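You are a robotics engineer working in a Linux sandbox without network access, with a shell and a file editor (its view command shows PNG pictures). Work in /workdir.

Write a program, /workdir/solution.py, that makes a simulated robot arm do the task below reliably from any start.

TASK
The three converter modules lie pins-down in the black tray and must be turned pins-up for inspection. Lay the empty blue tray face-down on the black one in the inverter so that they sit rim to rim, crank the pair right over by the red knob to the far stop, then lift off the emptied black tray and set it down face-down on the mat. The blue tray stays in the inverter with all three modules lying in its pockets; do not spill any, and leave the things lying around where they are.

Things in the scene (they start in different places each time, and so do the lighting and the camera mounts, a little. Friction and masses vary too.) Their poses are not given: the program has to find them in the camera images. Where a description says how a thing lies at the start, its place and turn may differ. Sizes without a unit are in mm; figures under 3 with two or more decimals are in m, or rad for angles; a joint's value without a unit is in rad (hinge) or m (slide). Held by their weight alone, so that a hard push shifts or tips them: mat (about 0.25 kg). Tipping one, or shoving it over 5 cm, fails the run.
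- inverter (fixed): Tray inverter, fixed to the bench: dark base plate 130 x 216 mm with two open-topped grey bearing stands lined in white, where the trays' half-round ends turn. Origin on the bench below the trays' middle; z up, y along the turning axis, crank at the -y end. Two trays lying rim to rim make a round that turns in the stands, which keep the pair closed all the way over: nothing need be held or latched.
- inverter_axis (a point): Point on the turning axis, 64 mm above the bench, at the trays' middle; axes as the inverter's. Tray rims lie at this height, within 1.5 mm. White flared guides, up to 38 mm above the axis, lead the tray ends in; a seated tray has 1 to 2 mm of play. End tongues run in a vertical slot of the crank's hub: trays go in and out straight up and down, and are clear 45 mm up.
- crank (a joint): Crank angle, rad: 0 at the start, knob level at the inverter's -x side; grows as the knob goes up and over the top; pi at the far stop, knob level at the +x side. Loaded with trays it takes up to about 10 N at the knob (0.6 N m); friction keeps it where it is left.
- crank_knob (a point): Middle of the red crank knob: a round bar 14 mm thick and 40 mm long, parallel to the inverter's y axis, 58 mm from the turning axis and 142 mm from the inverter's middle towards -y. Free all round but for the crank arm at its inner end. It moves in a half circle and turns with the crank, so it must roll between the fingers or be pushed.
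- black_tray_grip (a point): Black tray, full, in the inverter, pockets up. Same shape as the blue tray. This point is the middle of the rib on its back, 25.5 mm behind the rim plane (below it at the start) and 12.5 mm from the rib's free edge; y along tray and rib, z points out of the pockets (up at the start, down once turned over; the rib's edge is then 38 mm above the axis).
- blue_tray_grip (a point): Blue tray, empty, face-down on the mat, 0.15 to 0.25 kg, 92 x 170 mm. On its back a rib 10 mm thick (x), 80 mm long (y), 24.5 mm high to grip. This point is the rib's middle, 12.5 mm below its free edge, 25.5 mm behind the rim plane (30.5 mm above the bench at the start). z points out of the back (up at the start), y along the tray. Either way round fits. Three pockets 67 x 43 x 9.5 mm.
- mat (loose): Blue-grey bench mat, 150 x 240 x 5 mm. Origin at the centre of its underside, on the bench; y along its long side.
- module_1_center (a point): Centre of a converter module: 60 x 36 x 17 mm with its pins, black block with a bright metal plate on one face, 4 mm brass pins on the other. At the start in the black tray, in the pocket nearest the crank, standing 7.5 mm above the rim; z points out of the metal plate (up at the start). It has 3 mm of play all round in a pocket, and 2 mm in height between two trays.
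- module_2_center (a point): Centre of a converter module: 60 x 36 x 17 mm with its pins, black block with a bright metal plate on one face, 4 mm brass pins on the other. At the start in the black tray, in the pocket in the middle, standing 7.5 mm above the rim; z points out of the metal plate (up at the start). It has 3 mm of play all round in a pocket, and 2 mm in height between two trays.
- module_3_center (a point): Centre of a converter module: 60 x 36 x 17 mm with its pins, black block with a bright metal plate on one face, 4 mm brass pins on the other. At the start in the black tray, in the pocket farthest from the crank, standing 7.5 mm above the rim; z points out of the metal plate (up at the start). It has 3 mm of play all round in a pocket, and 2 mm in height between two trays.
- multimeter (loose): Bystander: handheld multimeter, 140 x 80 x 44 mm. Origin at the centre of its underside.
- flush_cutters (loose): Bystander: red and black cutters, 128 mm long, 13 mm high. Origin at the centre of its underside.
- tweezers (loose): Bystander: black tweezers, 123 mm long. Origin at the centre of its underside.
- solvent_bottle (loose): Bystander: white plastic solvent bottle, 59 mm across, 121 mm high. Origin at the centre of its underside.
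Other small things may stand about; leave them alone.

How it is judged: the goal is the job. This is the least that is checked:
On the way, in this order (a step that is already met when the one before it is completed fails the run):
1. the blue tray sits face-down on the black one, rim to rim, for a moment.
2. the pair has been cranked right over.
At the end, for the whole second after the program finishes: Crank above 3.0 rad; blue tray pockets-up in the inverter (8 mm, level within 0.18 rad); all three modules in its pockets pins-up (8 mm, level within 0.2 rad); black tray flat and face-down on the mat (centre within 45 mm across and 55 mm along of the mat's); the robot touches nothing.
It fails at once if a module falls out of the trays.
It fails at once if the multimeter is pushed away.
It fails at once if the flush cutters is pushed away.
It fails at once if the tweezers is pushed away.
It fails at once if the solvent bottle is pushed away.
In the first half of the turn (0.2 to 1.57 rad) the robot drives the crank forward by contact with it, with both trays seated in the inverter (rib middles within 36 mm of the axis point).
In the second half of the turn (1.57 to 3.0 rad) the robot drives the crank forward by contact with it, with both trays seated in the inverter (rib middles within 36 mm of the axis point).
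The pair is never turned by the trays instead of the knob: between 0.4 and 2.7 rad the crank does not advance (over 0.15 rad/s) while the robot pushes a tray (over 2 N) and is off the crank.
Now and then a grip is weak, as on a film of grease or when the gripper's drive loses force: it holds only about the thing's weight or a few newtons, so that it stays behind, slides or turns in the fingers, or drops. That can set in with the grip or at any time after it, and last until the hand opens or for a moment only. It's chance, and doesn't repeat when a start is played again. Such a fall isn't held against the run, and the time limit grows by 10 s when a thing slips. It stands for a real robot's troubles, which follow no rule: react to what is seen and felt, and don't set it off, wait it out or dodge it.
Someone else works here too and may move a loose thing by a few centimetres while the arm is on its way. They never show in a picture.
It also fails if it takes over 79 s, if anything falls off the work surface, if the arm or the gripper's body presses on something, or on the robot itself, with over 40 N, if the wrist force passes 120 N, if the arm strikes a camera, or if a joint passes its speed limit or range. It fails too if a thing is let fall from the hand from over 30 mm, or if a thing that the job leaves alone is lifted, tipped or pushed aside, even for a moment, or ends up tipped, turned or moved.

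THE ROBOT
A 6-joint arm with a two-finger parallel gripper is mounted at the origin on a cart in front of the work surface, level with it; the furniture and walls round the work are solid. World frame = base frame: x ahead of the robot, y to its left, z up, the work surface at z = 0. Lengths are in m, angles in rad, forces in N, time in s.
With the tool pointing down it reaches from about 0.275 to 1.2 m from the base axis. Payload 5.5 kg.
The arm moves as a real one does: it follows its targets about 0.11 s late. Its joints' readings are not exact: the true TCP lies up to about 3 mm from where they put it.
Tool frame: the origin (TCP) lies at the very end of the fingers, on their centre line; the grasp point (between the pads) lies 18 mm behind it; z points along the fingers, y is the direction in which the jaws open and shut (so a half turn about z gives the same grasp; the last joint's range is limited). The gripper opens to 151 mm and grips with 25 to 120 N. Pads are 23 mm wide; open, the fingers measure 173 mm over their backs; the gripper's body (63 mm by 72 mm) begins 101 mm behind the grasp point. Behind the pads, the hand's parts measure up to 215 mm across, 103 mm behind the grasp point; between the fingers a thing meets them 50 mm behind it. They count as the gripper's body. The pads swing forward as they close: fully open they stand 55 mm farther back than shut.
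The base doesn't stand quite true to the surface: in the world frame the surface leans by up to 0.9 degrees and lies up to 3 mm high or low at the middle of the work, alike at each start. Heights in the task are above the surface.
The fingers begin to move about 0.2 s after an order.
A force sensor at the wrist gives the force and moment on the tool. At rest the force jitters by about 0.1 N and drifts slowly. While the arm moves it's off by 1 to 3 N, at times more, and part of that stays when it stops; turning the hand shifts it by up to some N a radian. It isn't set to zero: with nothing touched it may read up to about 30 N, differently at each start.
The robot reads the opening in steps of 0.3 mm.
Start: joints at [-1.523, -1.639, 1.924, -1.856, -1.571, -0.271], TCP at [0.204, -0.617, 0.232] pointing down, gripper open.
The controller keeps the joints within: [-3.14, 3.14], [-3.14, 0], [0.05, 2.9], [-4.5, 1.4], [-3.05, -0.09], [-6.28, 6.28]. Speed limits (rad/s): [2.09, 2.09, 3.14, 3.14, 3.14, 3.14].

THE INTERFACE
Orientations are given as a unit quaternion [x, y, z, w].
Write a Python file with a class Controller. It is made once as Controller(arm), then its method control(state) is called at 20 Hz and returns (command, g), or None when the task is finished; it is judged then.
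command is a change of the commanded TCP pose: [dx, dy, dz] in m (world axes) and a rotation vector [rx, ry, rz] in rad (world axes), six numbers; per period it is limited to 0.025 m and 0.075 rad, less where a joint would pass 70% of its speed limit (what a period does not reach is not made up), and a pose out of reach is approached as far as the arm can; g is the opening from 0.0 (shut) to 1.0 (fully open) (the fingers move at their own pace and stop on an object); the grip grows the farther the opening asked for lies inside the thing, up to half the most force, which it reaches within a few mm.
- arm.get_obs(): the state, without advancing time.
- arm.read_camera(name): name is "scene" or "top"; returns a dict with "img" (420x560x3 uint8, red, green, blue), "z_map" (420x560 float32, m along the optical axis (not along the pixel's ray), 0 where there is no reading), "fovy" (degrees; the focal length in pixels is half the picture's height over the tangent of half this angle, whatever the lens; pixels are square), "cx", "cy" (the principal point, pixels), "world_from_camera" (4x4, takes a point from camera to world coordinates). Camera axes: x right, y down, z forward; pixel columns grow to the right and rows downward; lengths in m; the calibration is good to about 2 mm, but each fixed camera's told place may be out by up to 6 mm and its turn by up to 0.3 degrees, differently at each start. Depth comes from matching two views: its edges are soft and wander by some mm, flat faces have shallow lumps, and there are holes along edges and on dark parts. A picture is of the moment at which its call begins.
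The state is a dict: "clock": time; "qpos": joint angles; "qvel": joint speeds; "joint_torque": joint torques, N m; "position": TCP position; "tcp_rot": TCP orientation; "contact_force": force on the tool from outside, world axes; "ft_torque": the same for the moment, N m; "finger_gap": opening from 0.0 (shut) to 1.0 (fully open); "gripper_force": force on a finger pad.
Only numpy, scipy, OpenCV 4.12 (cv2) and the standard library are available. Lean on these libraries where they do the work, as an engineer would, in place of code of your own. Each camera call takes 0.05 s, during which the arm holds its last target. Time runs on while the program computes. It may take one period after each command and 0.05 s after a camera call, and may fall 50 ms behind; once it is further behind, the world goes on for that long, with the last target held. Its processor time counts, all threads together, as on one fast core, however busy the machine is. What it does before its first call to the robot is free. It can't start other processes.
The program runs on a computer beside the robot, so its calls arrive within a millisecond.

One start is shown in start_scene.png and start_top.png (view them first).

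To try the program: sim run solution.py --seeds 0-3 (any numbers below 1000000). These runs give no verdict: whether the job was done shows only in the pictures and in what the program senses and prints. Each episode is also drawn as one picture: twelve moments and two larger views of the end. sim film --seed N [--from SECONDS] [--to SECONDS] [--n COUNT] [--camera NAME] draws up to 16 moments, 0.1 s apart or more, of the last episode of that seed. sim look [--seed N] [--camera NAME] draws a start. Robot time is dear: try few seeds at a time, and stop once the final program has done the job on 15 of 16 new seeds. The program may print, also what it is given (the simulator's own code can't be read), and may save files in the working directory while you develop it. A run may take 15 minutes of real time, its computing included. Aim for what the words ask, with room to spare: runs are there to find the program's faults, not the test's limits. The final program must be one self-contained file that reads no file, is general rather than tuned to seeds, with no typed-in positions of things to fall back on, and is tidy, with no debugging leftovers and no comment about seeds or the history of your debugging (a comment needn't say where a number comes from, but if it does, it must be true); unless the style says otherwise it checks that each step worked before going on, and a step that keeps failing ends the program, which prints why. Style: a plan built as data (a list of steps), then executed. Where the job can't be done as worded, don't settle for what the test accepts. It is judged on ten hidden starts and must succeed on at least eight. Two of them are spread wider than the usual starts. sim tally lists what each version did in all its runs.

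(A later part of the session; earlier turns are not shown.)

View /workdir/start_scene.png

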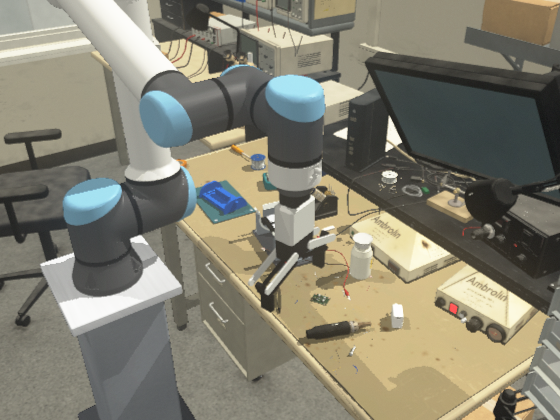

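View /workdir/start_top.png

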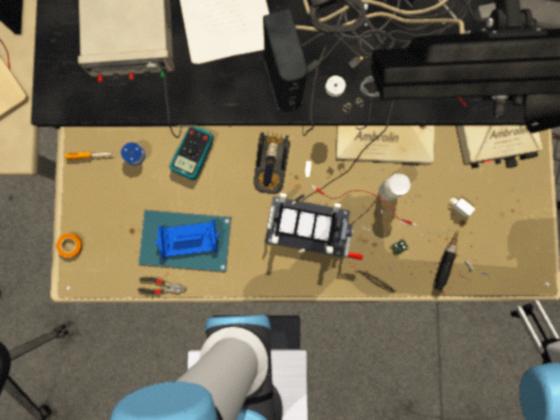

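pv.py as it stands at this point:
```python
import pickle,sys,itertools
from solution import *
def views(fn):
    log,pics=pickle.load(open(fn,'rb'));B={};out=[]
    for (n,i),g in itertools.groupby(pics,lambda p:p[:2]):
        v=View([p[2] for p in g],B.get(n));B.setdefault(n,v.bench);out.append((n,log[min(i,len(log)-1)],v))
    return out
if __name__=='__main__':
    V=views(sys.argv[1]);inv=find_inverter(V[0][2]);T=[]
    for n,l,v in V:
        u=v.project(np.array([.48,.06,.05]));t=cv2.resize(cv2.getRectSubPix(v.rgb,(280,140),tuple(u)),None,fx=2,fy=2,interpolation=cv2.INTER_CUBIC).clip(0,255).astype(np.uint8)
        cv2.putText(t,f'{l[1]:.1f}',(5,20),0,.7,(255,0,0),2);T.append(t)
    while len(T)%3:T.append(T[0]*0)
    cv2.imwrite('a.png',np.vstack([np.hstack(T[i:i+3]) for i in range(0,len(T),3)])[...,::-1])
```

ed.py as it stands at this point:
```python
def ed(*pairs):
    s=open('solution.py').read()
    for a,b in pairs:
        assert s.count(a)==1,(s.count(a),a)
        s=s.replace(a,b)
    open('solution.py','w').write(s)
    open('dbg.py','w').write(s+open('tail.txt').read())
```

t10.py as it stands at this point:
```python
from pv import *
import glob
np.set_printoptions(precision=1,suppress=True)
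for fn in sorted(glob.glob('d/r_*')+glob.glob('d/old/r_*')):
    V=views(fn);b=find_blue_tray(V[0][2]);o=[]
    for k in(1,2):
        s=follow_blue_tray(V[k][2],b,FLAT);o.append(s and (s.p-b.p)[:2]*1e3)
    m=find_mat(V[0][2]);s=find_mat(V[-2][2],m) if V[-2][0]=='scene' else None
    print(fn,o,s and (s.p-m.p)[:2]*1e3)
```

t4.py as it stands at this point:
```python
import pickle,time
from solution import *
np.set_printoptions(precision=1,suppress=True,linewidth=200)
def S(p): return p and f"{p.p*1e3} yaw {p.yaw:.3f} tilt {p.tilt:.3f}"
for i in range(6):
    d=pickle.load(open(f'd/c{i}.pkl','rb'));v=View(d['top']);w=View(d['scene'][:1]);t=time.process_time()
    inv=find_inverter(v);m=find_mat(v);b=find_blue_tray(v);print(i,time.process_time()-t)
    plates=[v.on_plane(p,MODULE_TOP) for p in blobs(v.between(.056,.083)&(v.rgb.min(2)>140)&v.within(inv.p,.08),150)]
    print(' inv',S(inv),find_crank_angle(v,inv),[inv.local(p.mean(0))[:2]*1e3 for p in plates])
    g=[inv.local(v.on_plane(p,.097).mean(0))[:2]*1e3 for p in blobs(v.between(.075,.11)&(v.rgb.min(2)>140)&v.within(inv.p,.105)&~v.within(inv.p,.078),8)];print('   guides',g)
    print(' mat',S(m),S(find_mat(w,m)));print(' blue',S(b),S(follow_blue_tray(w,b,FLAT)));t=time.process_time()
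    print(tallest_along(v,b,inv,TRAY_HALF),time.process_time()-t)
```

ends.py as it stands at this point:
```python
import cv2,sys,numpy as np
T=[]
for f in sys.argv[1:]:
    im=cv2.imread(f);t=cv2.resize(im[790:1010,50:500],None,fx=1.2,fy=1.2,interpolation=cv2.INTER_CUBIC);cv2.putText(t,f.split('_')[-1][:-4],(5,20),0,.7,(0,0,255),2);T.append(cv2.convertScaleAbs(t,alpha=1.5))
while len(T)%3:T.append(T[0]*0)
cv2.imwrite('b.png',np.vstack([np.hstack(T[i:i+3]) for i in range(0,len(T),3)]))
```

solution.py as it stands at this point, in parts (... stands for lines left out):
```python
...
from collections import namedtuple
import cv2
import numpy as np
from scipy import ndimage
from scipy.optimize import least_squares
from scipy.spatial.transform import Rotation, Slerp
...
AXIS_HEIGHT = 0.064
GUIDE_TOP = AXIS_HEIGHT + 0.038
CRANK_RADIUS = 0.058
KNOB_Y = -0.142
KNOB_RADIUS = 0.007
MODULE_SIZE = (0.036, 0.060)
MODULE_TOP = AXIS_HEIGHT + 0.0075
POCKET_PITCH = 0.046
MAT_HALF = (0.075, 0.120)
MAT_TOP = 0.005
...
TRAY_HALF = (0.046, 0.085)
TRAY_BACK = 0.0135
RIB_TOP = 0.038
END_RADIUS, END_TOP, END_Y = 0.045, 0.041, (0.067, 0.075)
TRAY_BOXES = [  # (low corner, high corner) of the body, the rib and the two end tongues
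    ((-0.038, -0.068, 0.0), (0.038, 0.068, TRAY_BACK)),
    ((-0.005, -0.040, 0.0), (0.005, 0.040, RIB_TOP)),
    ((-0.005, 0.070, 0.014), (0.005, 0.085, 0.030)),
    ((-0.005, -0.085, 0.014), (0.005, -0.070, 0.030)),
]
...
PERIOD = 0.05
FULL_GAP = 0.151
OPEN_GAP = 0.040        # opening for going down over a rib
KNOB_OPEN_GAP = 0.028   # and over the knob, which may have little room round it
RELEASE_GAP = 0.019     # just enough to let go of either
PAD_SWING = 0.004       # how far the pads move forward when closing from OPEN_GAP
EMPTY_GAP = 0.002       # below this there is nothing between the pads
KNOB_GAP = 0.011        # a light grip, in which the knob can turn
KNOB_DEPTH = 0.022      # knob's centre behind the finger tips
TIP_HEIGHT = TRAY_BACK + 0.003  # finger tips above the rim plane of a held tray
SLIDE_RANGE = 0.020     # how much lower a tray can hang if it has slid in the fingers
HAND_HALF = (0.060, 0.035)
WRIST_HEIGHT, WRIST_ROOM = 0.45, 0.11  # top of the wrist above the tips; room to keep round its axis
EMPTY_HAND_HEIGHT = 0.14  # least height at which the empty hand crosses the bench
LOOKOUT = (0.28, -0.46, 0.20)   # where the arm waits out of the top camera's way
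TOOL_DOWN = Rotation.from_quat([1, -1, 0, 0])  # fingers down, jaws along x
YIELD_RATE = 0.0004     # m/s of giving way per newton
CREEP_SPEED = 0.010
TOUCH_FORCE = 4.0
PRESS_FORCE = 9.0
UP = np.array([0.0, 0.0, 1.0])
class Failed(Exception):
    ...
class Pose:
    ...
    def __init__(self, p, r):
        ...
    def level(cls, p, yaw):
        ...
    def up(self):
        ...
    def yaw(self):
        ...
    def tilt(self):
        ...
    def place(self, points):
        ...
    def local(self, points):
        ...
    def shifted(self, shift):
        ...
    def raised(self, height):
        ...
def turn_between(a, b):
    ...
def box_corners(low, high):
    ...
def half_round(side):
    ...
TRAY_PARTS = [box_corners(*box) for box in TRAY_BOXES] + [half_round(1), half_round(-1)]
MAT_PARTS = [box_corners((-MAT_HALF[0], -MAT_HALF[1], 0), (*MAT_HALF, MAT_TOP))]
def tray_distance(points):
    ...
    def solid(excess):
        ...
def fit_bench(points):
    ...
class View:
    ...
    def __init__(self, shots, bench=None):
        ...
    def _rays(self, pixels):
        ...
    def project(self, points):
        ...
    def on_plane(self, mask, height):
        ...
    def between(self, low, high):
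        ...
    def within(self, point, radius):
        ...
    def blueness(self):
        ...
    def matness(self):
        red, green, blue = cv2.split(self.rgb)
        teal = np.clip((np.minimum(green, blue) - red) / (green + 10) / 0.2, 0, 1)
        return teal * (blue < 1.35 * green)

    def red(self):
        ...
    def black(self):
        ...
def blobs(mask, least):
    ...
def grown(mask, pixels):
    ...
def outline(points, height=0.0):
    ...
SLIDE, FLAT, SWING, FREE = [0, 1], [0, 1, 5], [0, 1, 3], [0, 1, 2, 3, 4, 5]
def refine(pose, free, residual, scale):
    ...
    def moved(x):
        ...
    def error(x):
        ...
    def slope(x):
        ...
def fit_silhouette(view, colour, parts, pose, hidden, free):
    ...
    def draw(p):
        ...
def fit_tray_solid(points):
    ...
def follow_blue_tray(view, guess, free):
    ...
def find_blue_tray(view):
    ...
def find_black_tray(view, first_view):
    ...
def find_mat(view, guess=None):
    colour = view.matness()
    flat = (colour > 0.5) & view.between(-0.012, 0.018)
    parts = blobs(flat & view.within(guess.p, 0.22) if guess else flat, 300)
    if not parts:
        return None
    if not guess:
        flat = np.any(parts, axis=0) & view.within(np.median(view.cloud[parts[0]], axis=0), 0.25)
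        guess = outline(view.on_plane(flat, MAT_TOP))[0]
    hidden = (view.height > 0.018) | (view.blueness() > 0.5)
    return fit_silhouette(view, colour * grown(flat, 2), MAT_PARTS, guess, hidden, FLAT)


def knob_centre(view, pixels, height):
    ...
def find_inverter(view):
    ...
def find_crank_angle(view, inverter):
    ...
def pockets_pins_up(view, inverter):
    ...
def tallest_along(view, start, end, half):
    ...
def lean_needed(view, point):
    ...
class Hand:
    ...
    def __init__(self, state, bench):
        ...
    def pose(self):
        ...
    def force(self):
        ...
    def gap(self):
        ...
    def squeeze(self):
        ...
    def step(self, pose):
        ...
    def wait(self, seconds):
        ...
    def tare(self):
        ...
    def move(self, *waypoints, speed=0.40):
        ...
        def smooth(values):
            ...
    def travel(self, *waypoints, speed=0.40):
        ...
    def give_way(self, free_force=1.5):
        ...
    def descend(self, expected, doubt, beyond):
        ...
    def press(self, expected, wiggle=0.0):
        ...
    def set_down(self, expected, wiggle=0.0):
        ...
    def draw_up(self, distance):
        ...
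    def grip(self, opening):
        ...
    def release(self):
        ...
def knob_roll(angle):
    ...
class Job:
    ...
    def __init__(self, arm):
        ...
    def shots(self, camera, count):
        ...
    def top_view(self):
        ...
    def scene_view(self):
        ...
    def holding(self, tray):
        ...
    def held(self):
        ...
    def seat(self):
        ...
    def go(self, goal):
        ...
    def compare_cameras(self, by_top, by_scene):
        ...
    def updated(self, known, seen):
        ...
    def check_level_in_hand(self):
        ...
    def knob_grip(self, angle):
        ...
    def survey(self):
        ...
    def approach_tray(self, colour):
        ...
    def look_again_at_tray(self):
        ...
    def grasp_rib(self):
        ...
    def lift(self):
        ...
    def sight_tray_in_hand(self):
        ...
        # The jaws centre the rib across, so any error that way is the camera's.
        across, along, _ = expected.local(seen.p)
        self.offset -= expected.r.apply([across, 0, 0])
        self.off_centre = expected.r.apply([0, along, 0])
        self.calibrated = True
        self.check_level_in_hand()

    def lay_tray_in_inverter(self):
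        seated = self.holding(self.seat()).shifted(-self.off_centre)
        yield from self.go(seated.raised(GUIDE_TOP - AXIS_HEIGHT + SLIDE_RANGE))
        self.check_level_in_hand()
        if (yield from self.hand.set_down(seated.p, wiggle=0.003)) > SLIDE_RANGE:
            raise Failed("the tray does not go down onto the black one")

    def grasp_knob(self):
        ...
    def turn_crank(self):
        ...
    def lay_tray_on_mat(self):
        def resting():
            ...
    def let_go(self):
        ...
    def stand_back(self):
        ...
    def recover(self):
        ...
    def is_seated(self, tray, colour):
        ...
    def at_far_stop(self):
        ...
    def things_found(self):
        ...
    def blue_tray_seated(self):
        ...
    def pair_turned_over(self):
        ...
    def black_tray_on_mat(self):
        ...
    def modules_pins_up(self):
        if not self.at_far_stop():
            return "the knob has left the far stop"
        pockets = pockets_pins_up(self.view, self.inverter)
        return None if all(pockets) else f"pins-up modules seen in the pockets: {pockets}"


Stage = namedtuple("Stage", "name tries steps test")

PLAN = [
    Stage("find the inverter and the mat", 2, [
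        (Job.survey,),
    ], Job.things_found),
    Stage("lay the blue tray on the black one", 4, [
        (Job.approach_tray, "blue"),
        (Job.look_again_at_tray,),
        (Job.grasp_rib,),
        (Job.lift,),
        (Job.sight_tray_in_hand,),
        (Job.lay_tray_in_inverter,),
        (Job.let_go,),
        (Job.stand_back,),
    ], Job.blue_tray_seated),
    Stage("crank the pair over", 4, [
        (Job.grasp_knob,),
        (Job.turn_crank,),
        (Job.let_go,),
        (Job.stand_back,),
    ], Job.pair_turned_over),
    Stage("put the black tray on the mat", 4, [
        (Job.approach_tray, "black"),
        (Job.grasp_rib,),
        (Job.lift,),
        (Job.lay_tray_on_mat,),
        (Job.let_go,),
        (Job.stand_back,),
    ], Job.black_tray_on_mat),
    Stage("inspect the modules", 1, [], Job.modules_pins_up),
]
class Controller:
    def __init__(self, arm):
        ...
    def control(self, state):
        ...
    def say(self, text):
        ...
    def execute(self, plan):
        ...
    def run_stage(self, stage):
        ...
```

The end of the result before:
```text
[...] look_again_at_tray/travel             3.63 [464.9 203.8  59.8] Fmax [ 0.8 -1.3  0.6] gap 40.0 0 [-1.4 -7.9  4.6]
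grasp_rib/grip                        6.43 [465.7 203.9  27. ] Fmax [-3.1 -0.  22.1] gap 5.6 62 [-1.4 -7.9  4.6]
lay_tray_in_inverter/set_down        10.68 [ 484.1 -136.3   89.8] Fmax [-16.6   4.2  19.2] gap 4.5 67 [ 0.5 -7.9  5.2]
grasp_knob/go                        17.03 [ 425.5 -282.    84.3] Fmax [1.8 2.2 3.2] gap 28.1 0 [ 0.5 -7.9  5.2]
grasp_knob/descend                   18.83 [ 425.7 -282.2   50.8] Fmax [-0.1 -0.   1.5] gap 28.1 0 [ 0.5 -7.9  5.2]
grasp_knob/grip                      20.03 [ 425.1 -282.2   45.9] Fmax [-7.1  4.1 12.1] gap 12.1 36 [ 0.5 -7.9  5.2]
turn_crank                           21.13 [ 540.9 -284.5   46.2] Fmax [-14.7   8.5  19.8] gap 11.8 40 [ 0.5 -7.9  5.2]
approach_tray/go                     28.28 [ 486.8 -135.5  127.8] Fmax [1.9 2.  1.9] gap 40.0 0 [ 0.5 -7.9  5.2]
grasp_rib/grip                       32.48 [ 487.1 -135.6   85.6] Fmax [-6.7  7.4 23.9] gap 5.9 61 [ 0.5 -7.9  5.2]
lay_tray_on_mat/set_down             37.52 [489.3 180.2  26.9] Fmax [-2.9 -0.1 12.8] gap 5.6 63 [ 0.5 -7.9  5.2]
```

```bash
cd /workdir; cat > t11.py <<'E'
from pv import *
T=[]
for fn in('d/old/r_437_82.pkl','d/old/r_465_201.pkl','d/old/r_496_80.pkl'):
    V=views(fn);m=find_mat(V[0][2]);v=V[-2][2];u=v.project(m.p).astype(int);sl=np.s_[u[1]-40:u[1]+40,u[0]-55:u[0]+55]
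    c=v.matness();flat=(c>.5)&v.between(-.012,.018);hid=ndimage.binary_dilation((v.height>.018)|(v.blueness()>.5),iterations=2)
    o=np.dstack([hid*150,c*grown(flat,2)*255,c*255]).astype(np.uint8);cv2.polylines(o,[cv2.convexHull(v.project(m.place(MAT_PARTS[0])).astype(np.int32))],True,(255,255,0))
    T.append(cv2.resize(np.hstack([v.rgb[sl].astype(np.uint8),o[sl]]),None,fx=5,fy=5,interpolation=cv2.INTER_NEAREST));print(v.rgb[u[1]+8,u[0]-20],v.rgb[u[1]+8,u[0]+10])
cv2.imwrite('a.png',np.vstack(T)[...,::-1])
E
python3 t11.py
```

View /workdir/a.png

```text
[172. 153. 107.] [61. 78. 74.]
[120. 107.  78.] [70. 86. 80.]
[124. 112.  81.] [ 83. 130. 136.]
```

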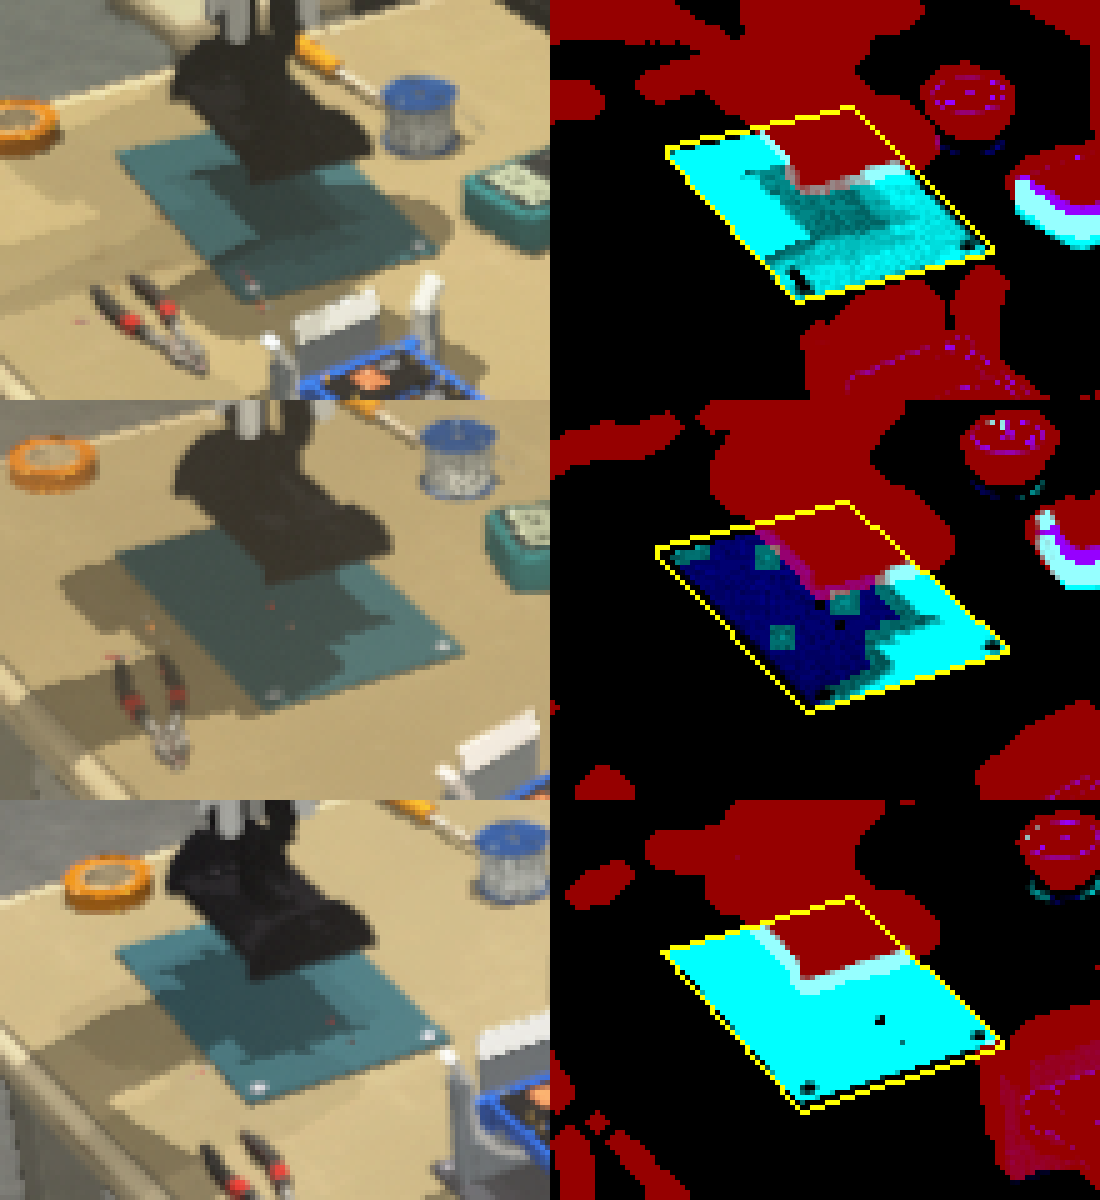

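```bash
cd /workdir; cat > e11.py <<'E'
from ed import ed
ed(("teal = np.clip((np.minimum(green, blue) - red) / (green + 10) / 0.2, 0, 1)","teal = np.clip(((green - red) / (green + 10) - 0.05) / 0.12, 0, 1)"))
E
python3 e11.py; export OMP_NUM_THREADS=1; python3 t10.py; python3 t4.py | grep " mat"; python3 - <<'E'
from pv import *
import glob
for fn in sorted(glob.glob('d/old/r_*')):
    V=views(fn);o=[]
    for n,l,v in V:
        if n=='top' and not l[0].startswith('lay_tray_in'):
            m=find_mat(v);o.append(m and (m.p[:2]*1e3).round().tolist())
    v=V[0][2];inv=find_inverter(v);L=inv.local(v.cloud);k=(abs(L[...,0])>.045)&(abs(L[...,0])<.06)&(abs(L[...,1])<.05)
    print(o,'plate',np.median(((v.rgb[...,1]-v.rgb[...,0])/(v.rgb[...,1]+10))[k]).round(2))
E
```

```text
d/old/r_406_178.pkl [array([-2.3,  2.5]), array([-2.3,  3.5])] [-1.6  4.8]
d/old/r_412_178.pkl [array([-8.2,  6.1]), array([-7.6,  6.2])] [-5.7  8.6]
d/old/r_437_82.pkl [array([-2.8,  3.6]), array([-2.1,  4.3])] [-0.8  6.7]
d/old/r_460_52.pkl [array([-1.4,  2.4]), array([-1.4,  1.7])] [ 1.9 -3.2]
d/old/r_465_201.pkl [array([4.8, 0.1]), array([5. , 1.2])] [8.7 1.5]
d/old/r_486_127.pkl [array([ -2.9, -16.3]), array([ -3. , -16.7])] [ -1.3 -16.8]
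d/old/r_496_80.pkl [array([0.8, 6.4]), array([1.2, 6.9])] [ 2.4 10.4]
d/old/r_499_66.pkl [array([-5.1, -0.7]), array([-4.9, -0.9])] [-3.8 -1.7]
d/old/r_501_14.pkl [array([ 5.7, -7. ]), array([ 6. , -5.8])] [10.1 -0.6]
d/old/r_513_106.pkl [array([ 5.8, -6.6]), array([ 5.5, -6.1])] [ 8.3 -5.5]
d/old/r_525_58.pkl [array([-1.1,  2.2]), array([-1.4,  0.9])] [1.2 1.6]
d/old/r_559_204.pkl [array([-3.1,  3.6]), array([-2.6,  2.3])] [-0.3  5.7]
d/r_486_127.pkl [array([ -3. , -16.4]), array([ -2.7, -16.9])] [ -1.9 -15.4]
 mat [547.1 275.1   0. ] yaw 0.041 tilt 0.000 [545.6 280.6   0. ] yaw 0.052 tilt 0.000
 mat [481.4 216.7   0. ] yaw -0.003 tilt 0.000 [487.4 212.5   0. ] yaw 0.009 tilt 0.000
 mat [418.9 246.2   0. ] yaw 0.095 tilt 0.000 [408.6 256.8   0. ] yaw 0.103 tilt 0.000
 mat [526.  205.9   0. ] yaw -0.048 tilt 0.000 [524.2 211.    0. ] yaw -0.045 tilt 0.000
 mat [490.9 257.6   0. ] yaw 0.035 tilt 0.000 [483.1 259.2   0. ] yaw 0.081 tilt 0.000
 mat [493.8 212.    0. ] yaw 0.088 tilt 0.000 [493.9 209.3   0. ] yaw 0.129 tilt 0.000
[[526.0, 206.0], [527.0, 206.0], [527.0, 206.0], [527.0, 206.0]] plate 0.01
[[419.0, 246.0], [420.0, 246.0], [420.0, 246.0], [420.0, 245.0], [420.0, 247.0]] plate 0.02
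[[543.0, 286.0], [544.0, 286.0], [544.0, 287.0], [544.0, 286.0]] plate 0.01
[[494.0, 212.0], [495.0, 212.0], [495.0, 213.0], [495.0, 212.0], [495.0, 212.0]] plate -0.03
[[487.0, 225.0], [488.0, 225.0], [488.0, 225.0], [488.0, 225.0]] plate 0.0
[[487.0, 188.0], [487.0, 188.0], [487.0, 188.0], [487.0, 188.0], [487.0, 188.0]] plate 0.04
[[463.0, 271.0], [463.0, 271.0], [464.0, 271.0], [463.0, 271.0]] plate -0.05
[[491.0, 258.0], [491.0, 257.0], [491.0, 257.0], [491.0, 257.0], [491.0, 257.0]] plate 0.05
[[477.0, 250.0], [477.0, 250.0], [477.0, 250.0], [477.0, 249.0]] plate -0.01
[[481.0, 216.0], [482.0, 217.0], [483.0, 216.0], [483.0, 216.0], [483.0, 216.0], [483.0, 216.0]] plate 0.04
[[514.0, 210.0], [515.0, 211.0], [515.0, 210.0], [515.0, 210.0]] plate 0.01
[[472.0, 262.0], [473.0, 261.0], [473.0, 261.0], [473.0, 261.0]] plate 0.02
```

```bash
cd /workdir; cat > e12.py <<'E'
from ed import ed
ed(("""        flat = np.any(parts, axis=0) & view.within(np.median(view.cloud[parts[0]], axis=0), 0.25)
""","""        pieces = [part for part in parts if 3 * part.sum() > parts[0].sum()]  # a tray may cut it in two
        flat = np.any(pieces, axis=0) & view.within(np.median(view.cloud[parts[0]], axis=0), 0.25)
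"""))
E
python3 e12.py; sed -n '1,/^class Job/p' solution.py | sed -n '1,75p;/^class Hand/,$p'; awk 'length>115' solution.py; sim run solution.py --seeds 200-207 | grep -vE "find the inverter and the mat: done|drawn|printed"
```

```text
"""Turn three converter modules pins-up with the tray inverter.

The job is the list PLAN at the end of the file.  Each stage of it is a list of steps and a test
that the top camera must confirm; a stage that fails is tried again from a fresh look.

The top camera finds the things.  The scene camera, which the arm does not hide, takes a last look
before the hand comes down.  Heights and fits are felt with the wrist's force sensor.
Everything is worked out in bench coordinates: z is the height above the bench top.
"""
from collections import namedtuple

import cv2
import numpy as np
from scipy import ndimage
from scipy.optimize import least_squares
from scipy.spatial.transform import Rotation, Slerp

cv2.setNumThreads(1)

# ------------------------------------------------------------------ the things (m)
AXIS_HEIGHT = 0.064
GUIDE_TOP = AXIS_HEIGHT + 0.038
CRANK_RADIUS = 0.058
KNOB_Y = -0.142
KNOB_RADIUS = 0.007
MODULE_SIZE = (0.036, 0.060)
MODULE_TOP = AXIS_HEIGHT + 0.0075
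POCKET_PITCH = 0.046
MAT_HALF = (0.075, 0.120)
MAT_TOP = 0.005

# Tray frame: origin in the middle of the rim plane, y along the tray, z out of its back.
TRAY_HALF = (0.046, 0.085)
TRAY_BACK = 0.0135
RIB_TOP = 0.038
END_RADIUS, END_TOP, END_Y = 0.045, 0.041, (0.067, 0.075)
TRAY_BOXES = [  # (low corner, high corner) of the body, the rib and the two end tongues
    ((-0.038, -0.068, 0.0), (0.038, 0.068, TRAY_BACK)),
    ((-0.005, -0.040, 0.0), (0.005, 0.040, RIB_TOP)),
    ((-0.005, 0.070, 0.014), (0.005, 0.085, 0.030)),
    ((-0.005, -0.085, 0.014), (0.005, -0.070, 0.030)),
]

# ------------------------------------------------------------------ the robot (m, s, N)
PERIOD = 0.05
FULL_GAP = 0.151
OPEN_GAP = 0.040        # opening for going down over a rib
KNOB_OPEN_GAP = 0.028   # and over the knob, which may have little room round it
RELEASE_GAP = 0.019     # just enough to let go of either
PAD_SWING = 0.004       # how far the pads move forward when closing from OPEN_GAP
EMPTY_GAP = 0.002       # below this there is nothing between the pads
KNOB_GAP = 0.011        # a light grip, in which the knob can turn
KNOB_DEPTH = 0.022      # knob's centre behind the finger tips
TIP_HEIGHT = TRAY_BACK + 0.003  # finger tips above the rim plane of a held tray
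SLIDE_RANGE = 0.020     # how much lower a tray can hang if it has slid in the fingers
HAND_HALF = (0.060, 0.035)
WRIST_HEIGHT, WRIST_ROOM = 0.45, 0.11  # top of the wrist above the tips; room to keep round its axis
EMPTY_HAND_HEIGHT = 0.14  # least height at which the empty hand crosses the bench
LOOKOUT = (0.28, -0.46, 0.20)   # where the arm waits out of the top camera's way
TOOL_DOWN = Rotation.from_quat([1, -1, 0, 0])  # fingers down, jaws along x
YIELD_RATE = 0.0004     # m/s of giving way per newton
CREEP_SPEED = 0.010
TOUCH_FORCE = 4.0
PRESS_FORCE = 9.0
UP = np.array([0.0, 0.0, 1.0])


class Failed(Exception):
    """A step did not work; the message says why."""


class Pose:
    """A rigid frame with position p and rotation r."""

    def __init__(self, p, r):
class Hand:
    """Motions, as generators that yield one command per period.

    Poses are those of the finger tips in bench coordinates, with z pointing back up the tool."""

    def __init__(self, state, bench):
        self.state, self.bench = state, bench
        self.target = self.pose
        self.opening = OPEN_GAP
        self.carrying = False
        self.zero = state["contact_force"]

    @property
    def pose(self):
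        tool = Rotation.from_quat(self.state["tcp_rot"])
        return Pose(self.bench.local(self.state["position"]), self.bench.r.inv() * tool * TOOL_DOWN.inv())

    @property
    def force(self):
        return self.bench.r.inv().apply(self.state["contact_force"] - self.zero)

    @property
    def gap(self):
        return self.state["finger_gap"] * FULL_GAP

    @property
    def squeeze(self):
        return self.state["gripper_force"]

    def step(self, pose):
        """Command this pose for one period."""
        change = np.array([pose.p - self.target.p, (pose.r * self.target.r.inv()).as_rotvec()])
        self.target = pose
        yield self.bench.r.apply(change).ravel(), self.opening / FULL_GAP
        if self.carrying and self.gap < EMPTY_GAP:
            self.carrying = False
            raise Failed("the tray slipped out of the fingers")

    def wait(self, seconds):
        for _ in range(round(seconds / PERIOD)):
            yield from self.step(self.target)

    def tare(self):
        readings = []
        for _ in range(2):
            yield from self.step(self.target)
            readings.append(self.state["contact_force"])
        self.zero = np.mean(readings, axis=0)

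    def move(self, *waypoints, speed=0.40):
        """Free motion through waypoints, with rounded corners; stops if it runs into something."""
        poses = [self.target, *waypoints]
        spans = [max(np.linalg.norm(b.p - a.p) / speed, abs(b.p[2] - a.p[2]) / 0.22,
                     (b.r * a.r.inv()).magnitude() / 0.8, 1e-3) for a, b in zip(poses, poses[1:])]
        knots = np.r_[0, np.cumsum(spans)]
        ramp = 6 if knots[-1] > 0.2 else 3
        times = np.clip(PERIOD * np.arange(2 - ramp, knots[-1] / PERIOD + ramp), 0, knots[-1])

        def smooth(values):
            return np.convolve(values, np.ones(ramp) / ramp, "valid")

        path = np.array([smooth(np.interp(times, knots, [w.p[i] for w in poses])) for i in range(3)]).T
        turns = Slerp(knots, Rotation.concatenate([w.r for w in poses]))(np.minimum(smooth(times), knots[-1]))
        before = self.force
        for p, r in zip(path, turns):
            yield from self.step(Pose(p, r))
            if np.linalg.norm(self.force) > np.linalg.norm(before) + 25:
                yield from self.step(Pose(self.target.p + np.clip(self.pose.p - p, -0.02, 0.02), r))
                raise Failed("the hand ran into something")

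    def travel(self, *waypoints, speed=0.40):
        """Move, come to rest, and make up anything that the arm's speed limit cut off."""
        for route in (waypoints, waypoints[-1:]):
            yield from self.move(*route, speed=speed)
            yield from self.wait(0.15)
            for _ in range(10):
                if abs(self.state["qvel"]).max() < 0.015:
                    break
                yield from self.wait(PERIOD)
            if np.linalg.norm(self.pose.p - self.target.p) < 0.002:
                return
            self.target = self.pose
        raise Failed("the arm cannot reach its goal")

    def give_way(self, free_force=1.5):
        """This period's shift, square to the tool, that eases the sideways force."""
        up = self.target.up
        sideways = self.force - (self.force @ up) * up
        size = np.linalg.norm(sideways)
        return sideways * max(0.0, 1 - free_force / max(size, 1e-6)) * YIELD_RATE * PERIOD * 1.5

    def descend(self, expected, doubt, beyond):
        """Go down along the tool until it touches something, giving way sideways.

        The hand creeps from `doubt` above the expected point, and stops `beyond` below it.
        Returns how far above that point it touched, or None if it met nothing."""
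        yield from self.tare()
        up = self.target.up
        while True:
            above = (self.target.p - expected) @ up
            if self.force @ up > TOUCH_FORCE * (1.5 if above > doubt else 1):  # speed adds noise
                break
            if above < -beyond:
                return None
            free = above > doubt and np.linalg.norm(self.force) < TOUCH_FORCE
            drop = PERIOD * (0.035 if free else CREEP_SPEED)
            yield from self.step(self.target.shifted(self.give_way() - drop * up))
        above = (self.pose.p - expected) @ up
        yield from self.step(self.target.raised((self.pose.p - self.target.p) @ up))
        return above

    def press(self, expected, wiggle=0.0):
        """Push a held tray down until it sinks no further; returns its height above `expected`.

        While the tray is still too high, the hand circles with the radius `wiggle`, so that
        friction cannot hold it on a guide."""
        up = self.target.up
        heights, phase, circling = [], 0.0, np.zeros(3)
        for _ in range(round(8 / PERIOD)):
            push = self.force @ up
            above = (self.pose.p - expected) @ up
            caught = wiggle > 0 and above > 0.004
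            patience = round((1.6 if caught else 0.3) / PERIOD)
            heights.append(above)
            if above < -0.015 or (push > TOUCH_FORCE and len(heights) > patience
                                  and heights[-patience] - above < (0.0015 if caught else 0.0004)):
                break
            phase += 2 * np.pi * 1.2 * PERIOD
            circle = self.target.r.apply([np.sin(phase), 0.5 * np.cos(phase), 0]) * wiggle * caught
            sway = 0.5 * (circle - circling)
            circling += sway
            drop = PERIOD * (CREEP_SPEED if push < 2 else YIELD_RATE * (PRESS_FORCE - push))
            yield from self.step(self.target.shifted(self.give_way() + sway - drop * up))
        return above

    def set_down(self, expected, wiggle=0.0):
        """Lower a held tray until it rests; returns its height above `expected`."""
        if (yield from self.descend(expected, SLIDE_RANGE, 0.015)) is None:
            raise Failed("there is nothing under the tray")
        return (yield from self.press(expected, wiggle))

    def draw_up(self, distance):
        """Rise straight up, giving way sideways; fails if the load sticks."""
        risen = 0.0
        while risen < distance:
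            load = np.linalg.norm(self.force)
            if self.force[2] < -30:
                raise Failed("the tray is stuck")
            rise = PERIOD * min(0.05 if load < 10 else 0.008, 0.02 + 10 * risen)
            risen += rise
            yield from self.step(self.target.shifted(self.give_way() + rise * UP))

    def grip(self, opening):
        """Close on the rib or the knob, slowly enough for the hand to centre itself on it.

        Returns whether the grip is firm."""
        for narrowing in np.arange(0.022, 0.012, -0.016 * PERIOD):
            self.opening = narrowing
            yield from self.step(self.target.shifted(self.give_way()))
        self.opening = opening
        firm = 0
        for _ in range(round(0.9 / PERIOD)):
            yield from self.step(self.target.shifted(self.give_way()))
            firm = firm + 1 if self.squeeze > 12 else 0
            if firm >= 6 and np.linalg.norm(self.give_way()) < 4e-5:
                break
        return firm >= 3 and EMPTY_GAP < self.gap < 0.018

    def release(self):
        self.carrying = False
        self.opening = max(self.opening, RELEASE_GAP)
        yield from self.step(Pose(self.pose.p, self.target.r))
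        for _ in range(round(1.5 / PERIOD)):
            if self.gap > RELEASE_GAP - 0.002:
                return
            yield from self.step(self.target)
        raise Failed("the fingers do not open")


# ================================================================== the job
def knob_roll(angle):
    """How far the knob has rolled down the pads, on the outer one, at this crank angle.

    Over the top of the turn it is simply pushed, and is left to skid."""
    return KNOB_RADIUS * min(angle, 1.2, np.pi - angle)


class Job:
seed 200: ran (45.53 s, 0.28 s of it while the program computed)
  peaks (forces smoothed over 0.04 s; joint_speed as a share of its limit): {'wrist_N': 26.16, 'joint_speed': 0.55}
     17.0 s  lay the blue tray on the black one: done
     28.1 s  crank the pair over: done
     44.0 s  put the black tray on the mat: done
     44.0 s  inspect the modules: done
     44.0 s  the job is done
seed 201: ran (44.6 s, 0.3 s of it while the program computed)
  peaks (forces smoothed over 0.04 s; joint_speed as a share of its limit): {'wrist_N': 27.12, 'joint_speed': 0.52}
     16.3 s  lay the blue tray on the black one: done
     27.6 s  crank the pair over: done
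     43.1 s  put the black tray on the mat: done
     43.1 s  inspect the modules: done
     43.1 s  the job is done
seed 202: ran (45.58 s, 0.28 s of it while the program computed)
  peaks (forces smoothed over 0.04 s; joint_speed as a share of its limit): {'wrist_N': 32.7, 'joint_speed': 0.52}
     17.3 s  lay the blue tray on the black one: done
     28.0 s  crank the pair over: done
     44.1 s  put the black tray on the mat: done
     44.1 s  inspect the modules: done
     44.1 s  the job is done
seed 203: ran (44.77 s, 0.22 s of it while the program computed)
  peaks (forces smoothed over 0.04 s; joint_speed as a share of its limit): {'wrist_N': 30.12, 'joint_speed': 0.55}
     16.6 s  lay the blue tray on the black one: done
     27.8 s  crank the pair over: done
     43.3 s  put the black tray on the mat: done
     43.3 s  inspect the modules: done
     43.3 s  the job is done
seed 204: ran (56.78 s, 0.33 s of it while the program computed)
  peaks (forces smoothed over 0.04 s; joint_speed as a share of its limit): {'wrist_N': 29.16, 'joint_speed': 0.55}
      7.6 s  sight_tray_in_hand: the tray slipped out of the fingers
     11.1 s  lay the blue tray on the black one: the blue tray is not seated rim to rim
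     28.2 s  lay the blue tray on the black one: done
     39.1 s  crank the pair over: done
     55.3 s  put the black tray on the mat: done
     55.3 s  inspect the modules: done
     55.3 s  the job is done
seed 205: ran (57.52 s, 0.32 s of it while the program computed)
  peaks (forces smoothed over 0.04 s; joint_speed as a share of its limit): {'wrist_N': 27.52, 'joint_speed': 0.53}
      7.7 s  sight_tray_in_hand: the tray slipped out of the fingers
     11.1 s  lay the blue tray on the black one: the blue tray is not seated rim to rim
     28.2 s  lay the blue tray on the black one: done
     39.3 s  crank the pair over: done
     56.0 s  put the black tray on the mat: done
     56.0 s  inspect the modules: done
     56.0 s  the job is done
seed 206: ran (56.61 s, 0.41 s of it while the program computed)
  peaks (forces smoothed over 0.04 s; joint_speed as a share of its limit): {'wrist_N': 24.78, 'joint_speed': 0.54}
      7.5 s  sight_tray_in_hand: the tray slipped out of the fingers
     11.0 s  lay the blue tray on the black one: the blue tray is not seated rim to rim
     28.3 s  lay the blue tray on the black one: done
     39.3 s  crank the pair over: done
     55.1 s  put the black tray on the mat: done
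     55.1 s  inspect the modules: done
     55.1 s  the job is done
seed 207: ran (44.58 s, 0.28 s of it while the program computed)
  peaks (forces smoothed over 0.04 s; joint_speed as a share of its limit): {'wrist_N': 26.97, 'joint_speed': 0.47}
     16.4 s  lay the blue tray on the black one: done
     27.4 s  crank the pair over: done
     43.1 s  put the black tray on the mat: done
     43.1 s  inspect the modules: done
     43.1 s  the job is done
8 run
```

```bash
cd /workdir; sim film --seed 204 --from 6.9 --to 8.4 --n 8 --camera scene; sim run solution.py --seeds 208-215 | grep -vE "find the inverter and the mat: done|drawn|printed"; ls -t pics | head -20
```

```text
picture: /workdir/pics/part_2_204.png
seed 208: ran (46.38 s, 0.28 s of it while the program computed)
  peaks (forces smoothed over 0.04 s; joint_speed as a share of its limit): {'wrist_N': 27.92, 'joint_speed': 0.51}
     16.9 s  lay the blue tray on the black one: done
     28.1 s  crank the pair over: done
     44.9 s  put the black tray on the mat: done
     44.9 s  inspect the modules: done
     44.9 s  the job is done
seed 209: ran (43.73 s, 0.28 s of it while the program computed)
  peaks (forces smoothed over 0.04 s; joint_speed as a share of its limit): {'wrist_N': 26.39, 'joint_speed': 0.49}
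     15.9 s  lay the blue tray on the black one: done
     26.7 s  crank the pair over: done
     42.2 s  put the black tray on the mat: done
     42.2 s  inspect the modules: done
     42.2 s  the job is done
seed 210: ran (45.65 s, 0.35 s of it while the program computed)
  peaks (forces smoothed over 0.04 s; joint_speed as a share of its limit): {'wrist_N': 28.14, 'joint_speed': 0.57}
     16.8 s  lay the blue tray on the black one: done
     28.3 s  crank the pair over: done
     44.1 s  put the black tray on the mat: done
     44.1 s  inspect the modules: done
     44.1 s  the job is done
seed 211: ran (43.15 s, 0.3 s of it while the program computed)
  peaks (forces smoothed over 0.04 s; joint_speed as a share of its limit): {'wrist_N': 24.86, 'joint_speed': 0.53}
     15.6 s  lay the blue tray on the black one: done
     26.3 s  crank the pair over: done
     41.6 s  put the black tray on the mat: done
     41.6 s  inspect the modules: done
     41.6 s  the job is done
seed 212: ran (42.6 s, 0.2 s of it while the program computed)
  peaks (forces smoothed over 0.04 s; joint_speed as a share of its limit): {'wrist_N': 29.1, 'joint_speed': 0.54}
     15.7 s  lay the blue tray on the black one: done
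     26.0 s  crank the pair over: done
     41.1 s  put the black tray on the mat: done
     41.1 s  inspect the modules: done
     41.1 s  the job is done
seed 213: ran (45.07 s, 0.27 s of it while the program computed)
  peaks (forces smoothed over 0.04 s; joint_speed as a share of its limit): {'wrist_N': 30.12, 'joint_speed': 0.51}
     16.6 s  lay the blue tray on the black one: done
     27.6 s  crank the pair over: done
     43.6 s  put the black tray on the mat: done
     43.6 s  inspect the modules: done
     43.6 s  the job is done
seed 214: ran (45.5 s, 0.2 s of it while the program computed)
  peaks (forces smoothed over 0.04 s; joint_speed as a share of its limit): {'wrist_N': 26.99, 'joint_speed': 0.51}
     16.8 s  lay the blue tray on the black one: done
     27.8 s  crank the pair over: done
     44.0 s  put the black tray on the mat: done
     44.0 s  inspect the modules: done
     44.0 s  the job is done
seed 215: ran (45.17 s, 0.27 s of it while the program computed)
  peaks (forces smoothed over 0.04 s; joint_speed as a share of its limit): {'wrist_N': 25.92, 'joint_speed': 0.52}
     16.4 s  lay the blue tray on the black one: done
     27.2 s  crank the pair over: done
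     43.7 s  put the black tray on the mat: done
     43.7 s  inspect the modules: done
     43.7 s  the job is done
8 run
film_73_215.png
film_73_214.png
film_73_213.png
film_73_212.png
film_73_211.png
film_73_210.png
film_73_209.png
film_73_208.png
part_2_204.png
film_65_207.png
film_65_206.png
film_65_205.png
film_65_204.png
film_65_203.png
film_65_202.png
film_65_201.png
film_65_200.png
film_57_103.png
film_56_103.png
film_55_107.png
```

```bash
cd /workdir; python3 ends.py pics/film_65_20*.png pics/film_73_2*.png; sim tally | tail -20
```

View /workdir/b.png

View /workdir/pics/part_2_204.png

```text
versions 1-2: 7 runs
version 3, dbg.py: 1 runs, on seeds 0; peak wrist force 65 N, highest fall 0 mm, largest shift of a thing to be left alone 0 mm
version 4, dbg.py: 4 runs, on seeds 1-4; peak wrist force 50 N, highest fall 4 mm, largest shift of a thing to be left alone 0 mm
version 5, dbg.py: 4 runs, on seeds 3,5-7; peak wrist force 30 N, highest fall 0 mm, largest shift of a thing to be left alone 0 mm
version 6, inj.py: 4 runs, on seeds 1-2,5-6; peak wrist force 31 N, highest fall 97 mm, largest shift of a thing to be left alone 8 mm
version 7, inj.py: 2 runs, on seeds 1,6; peak wrist force 29 N, highest fall 73 mm, largest shift of a thing to be left alone 0 mm
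version 8, pt.py: 20 runs, on seeds 10-29; peak wrist force 0 N, highest fall 0 mm, largest shift of a thing to be left alone 0 mm
version 9, dbg.py: 4 runs, on seeds 10,22,25-26; peak wrist force 64 N, highest fall 0 mm, largest shift of a thing to be left alone 0 mm
version 10, dbg.py: 1 runs, on seeds 26; peak wrist force 28 N, highest fall 0 mm, largest shift of a thing to be left alone 0 mm
version 11, solution.py: 8 runs, on seeds 100-107; peak wrist force 29 N, highest fall 0 mm, largest shift of a thing to be left alone 0 mm
version 12, dbg.py: 1 runs, on seeds 103; peak wrist force 27 N, highest fall 0 mm, largest shift of a thing to be left alone 0 mm
version 13, inj.py: 1 runs, on seeds 103; peak wrist force 29 N, highest fall 0 mm, largest shift of a thing to be left alone 0 mm
version 14, solution.py as it stands: 16 runs, on seeds 200-215; peak wrist force 33 N, highest fall 0 mm, largest shift of a thing to be left alone 0 mm
```

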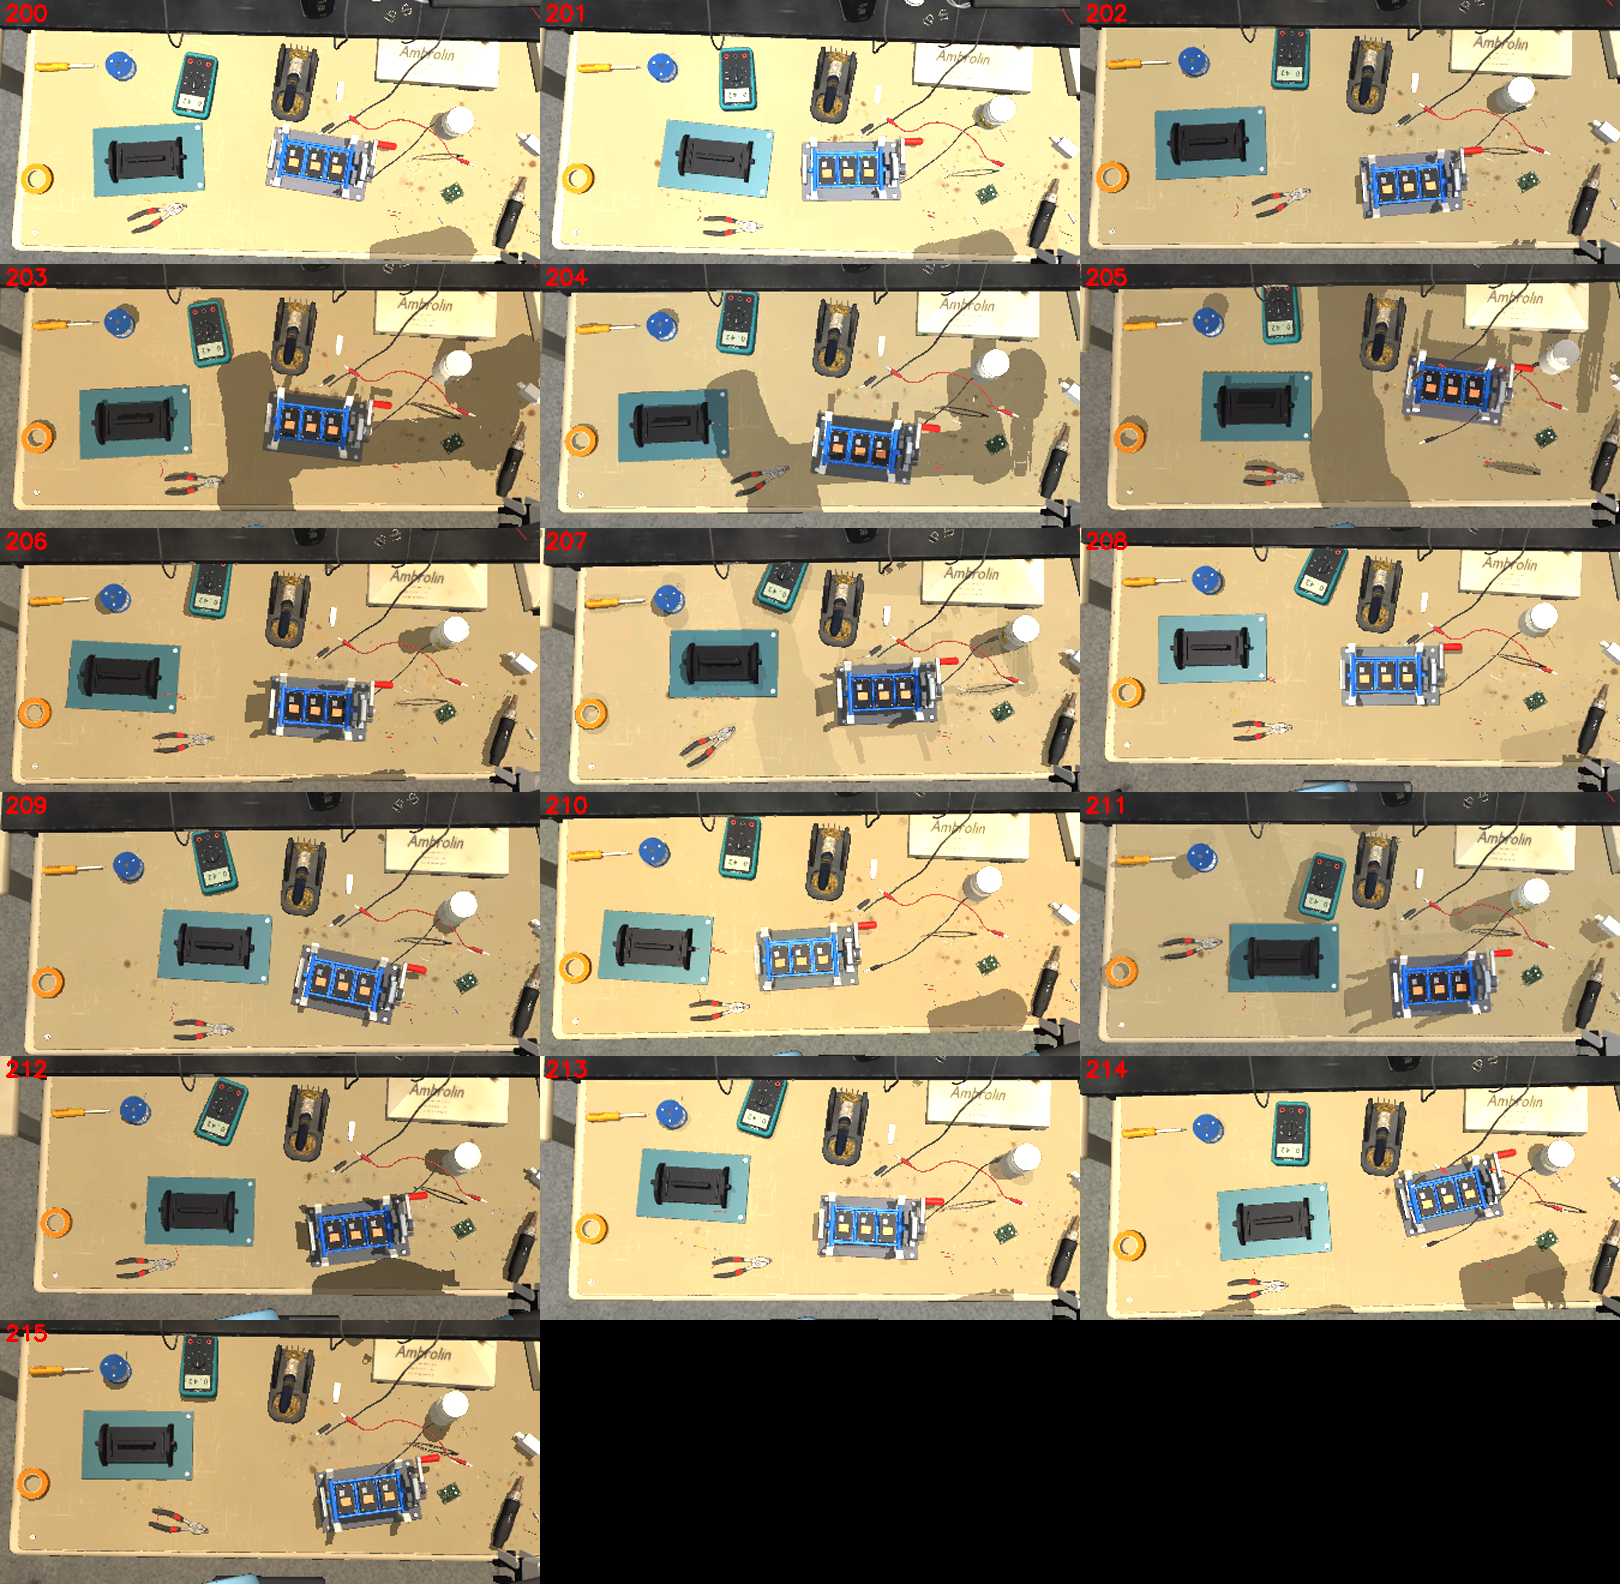

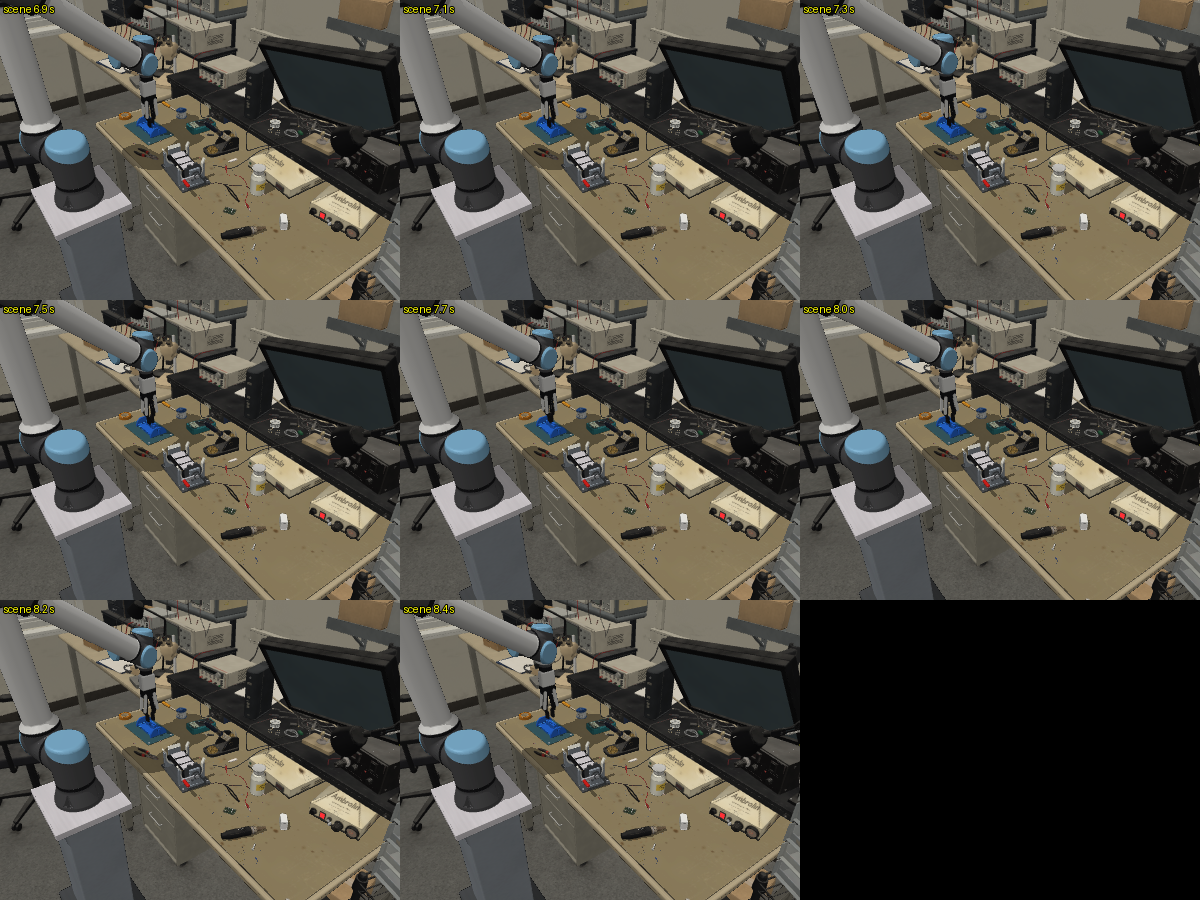

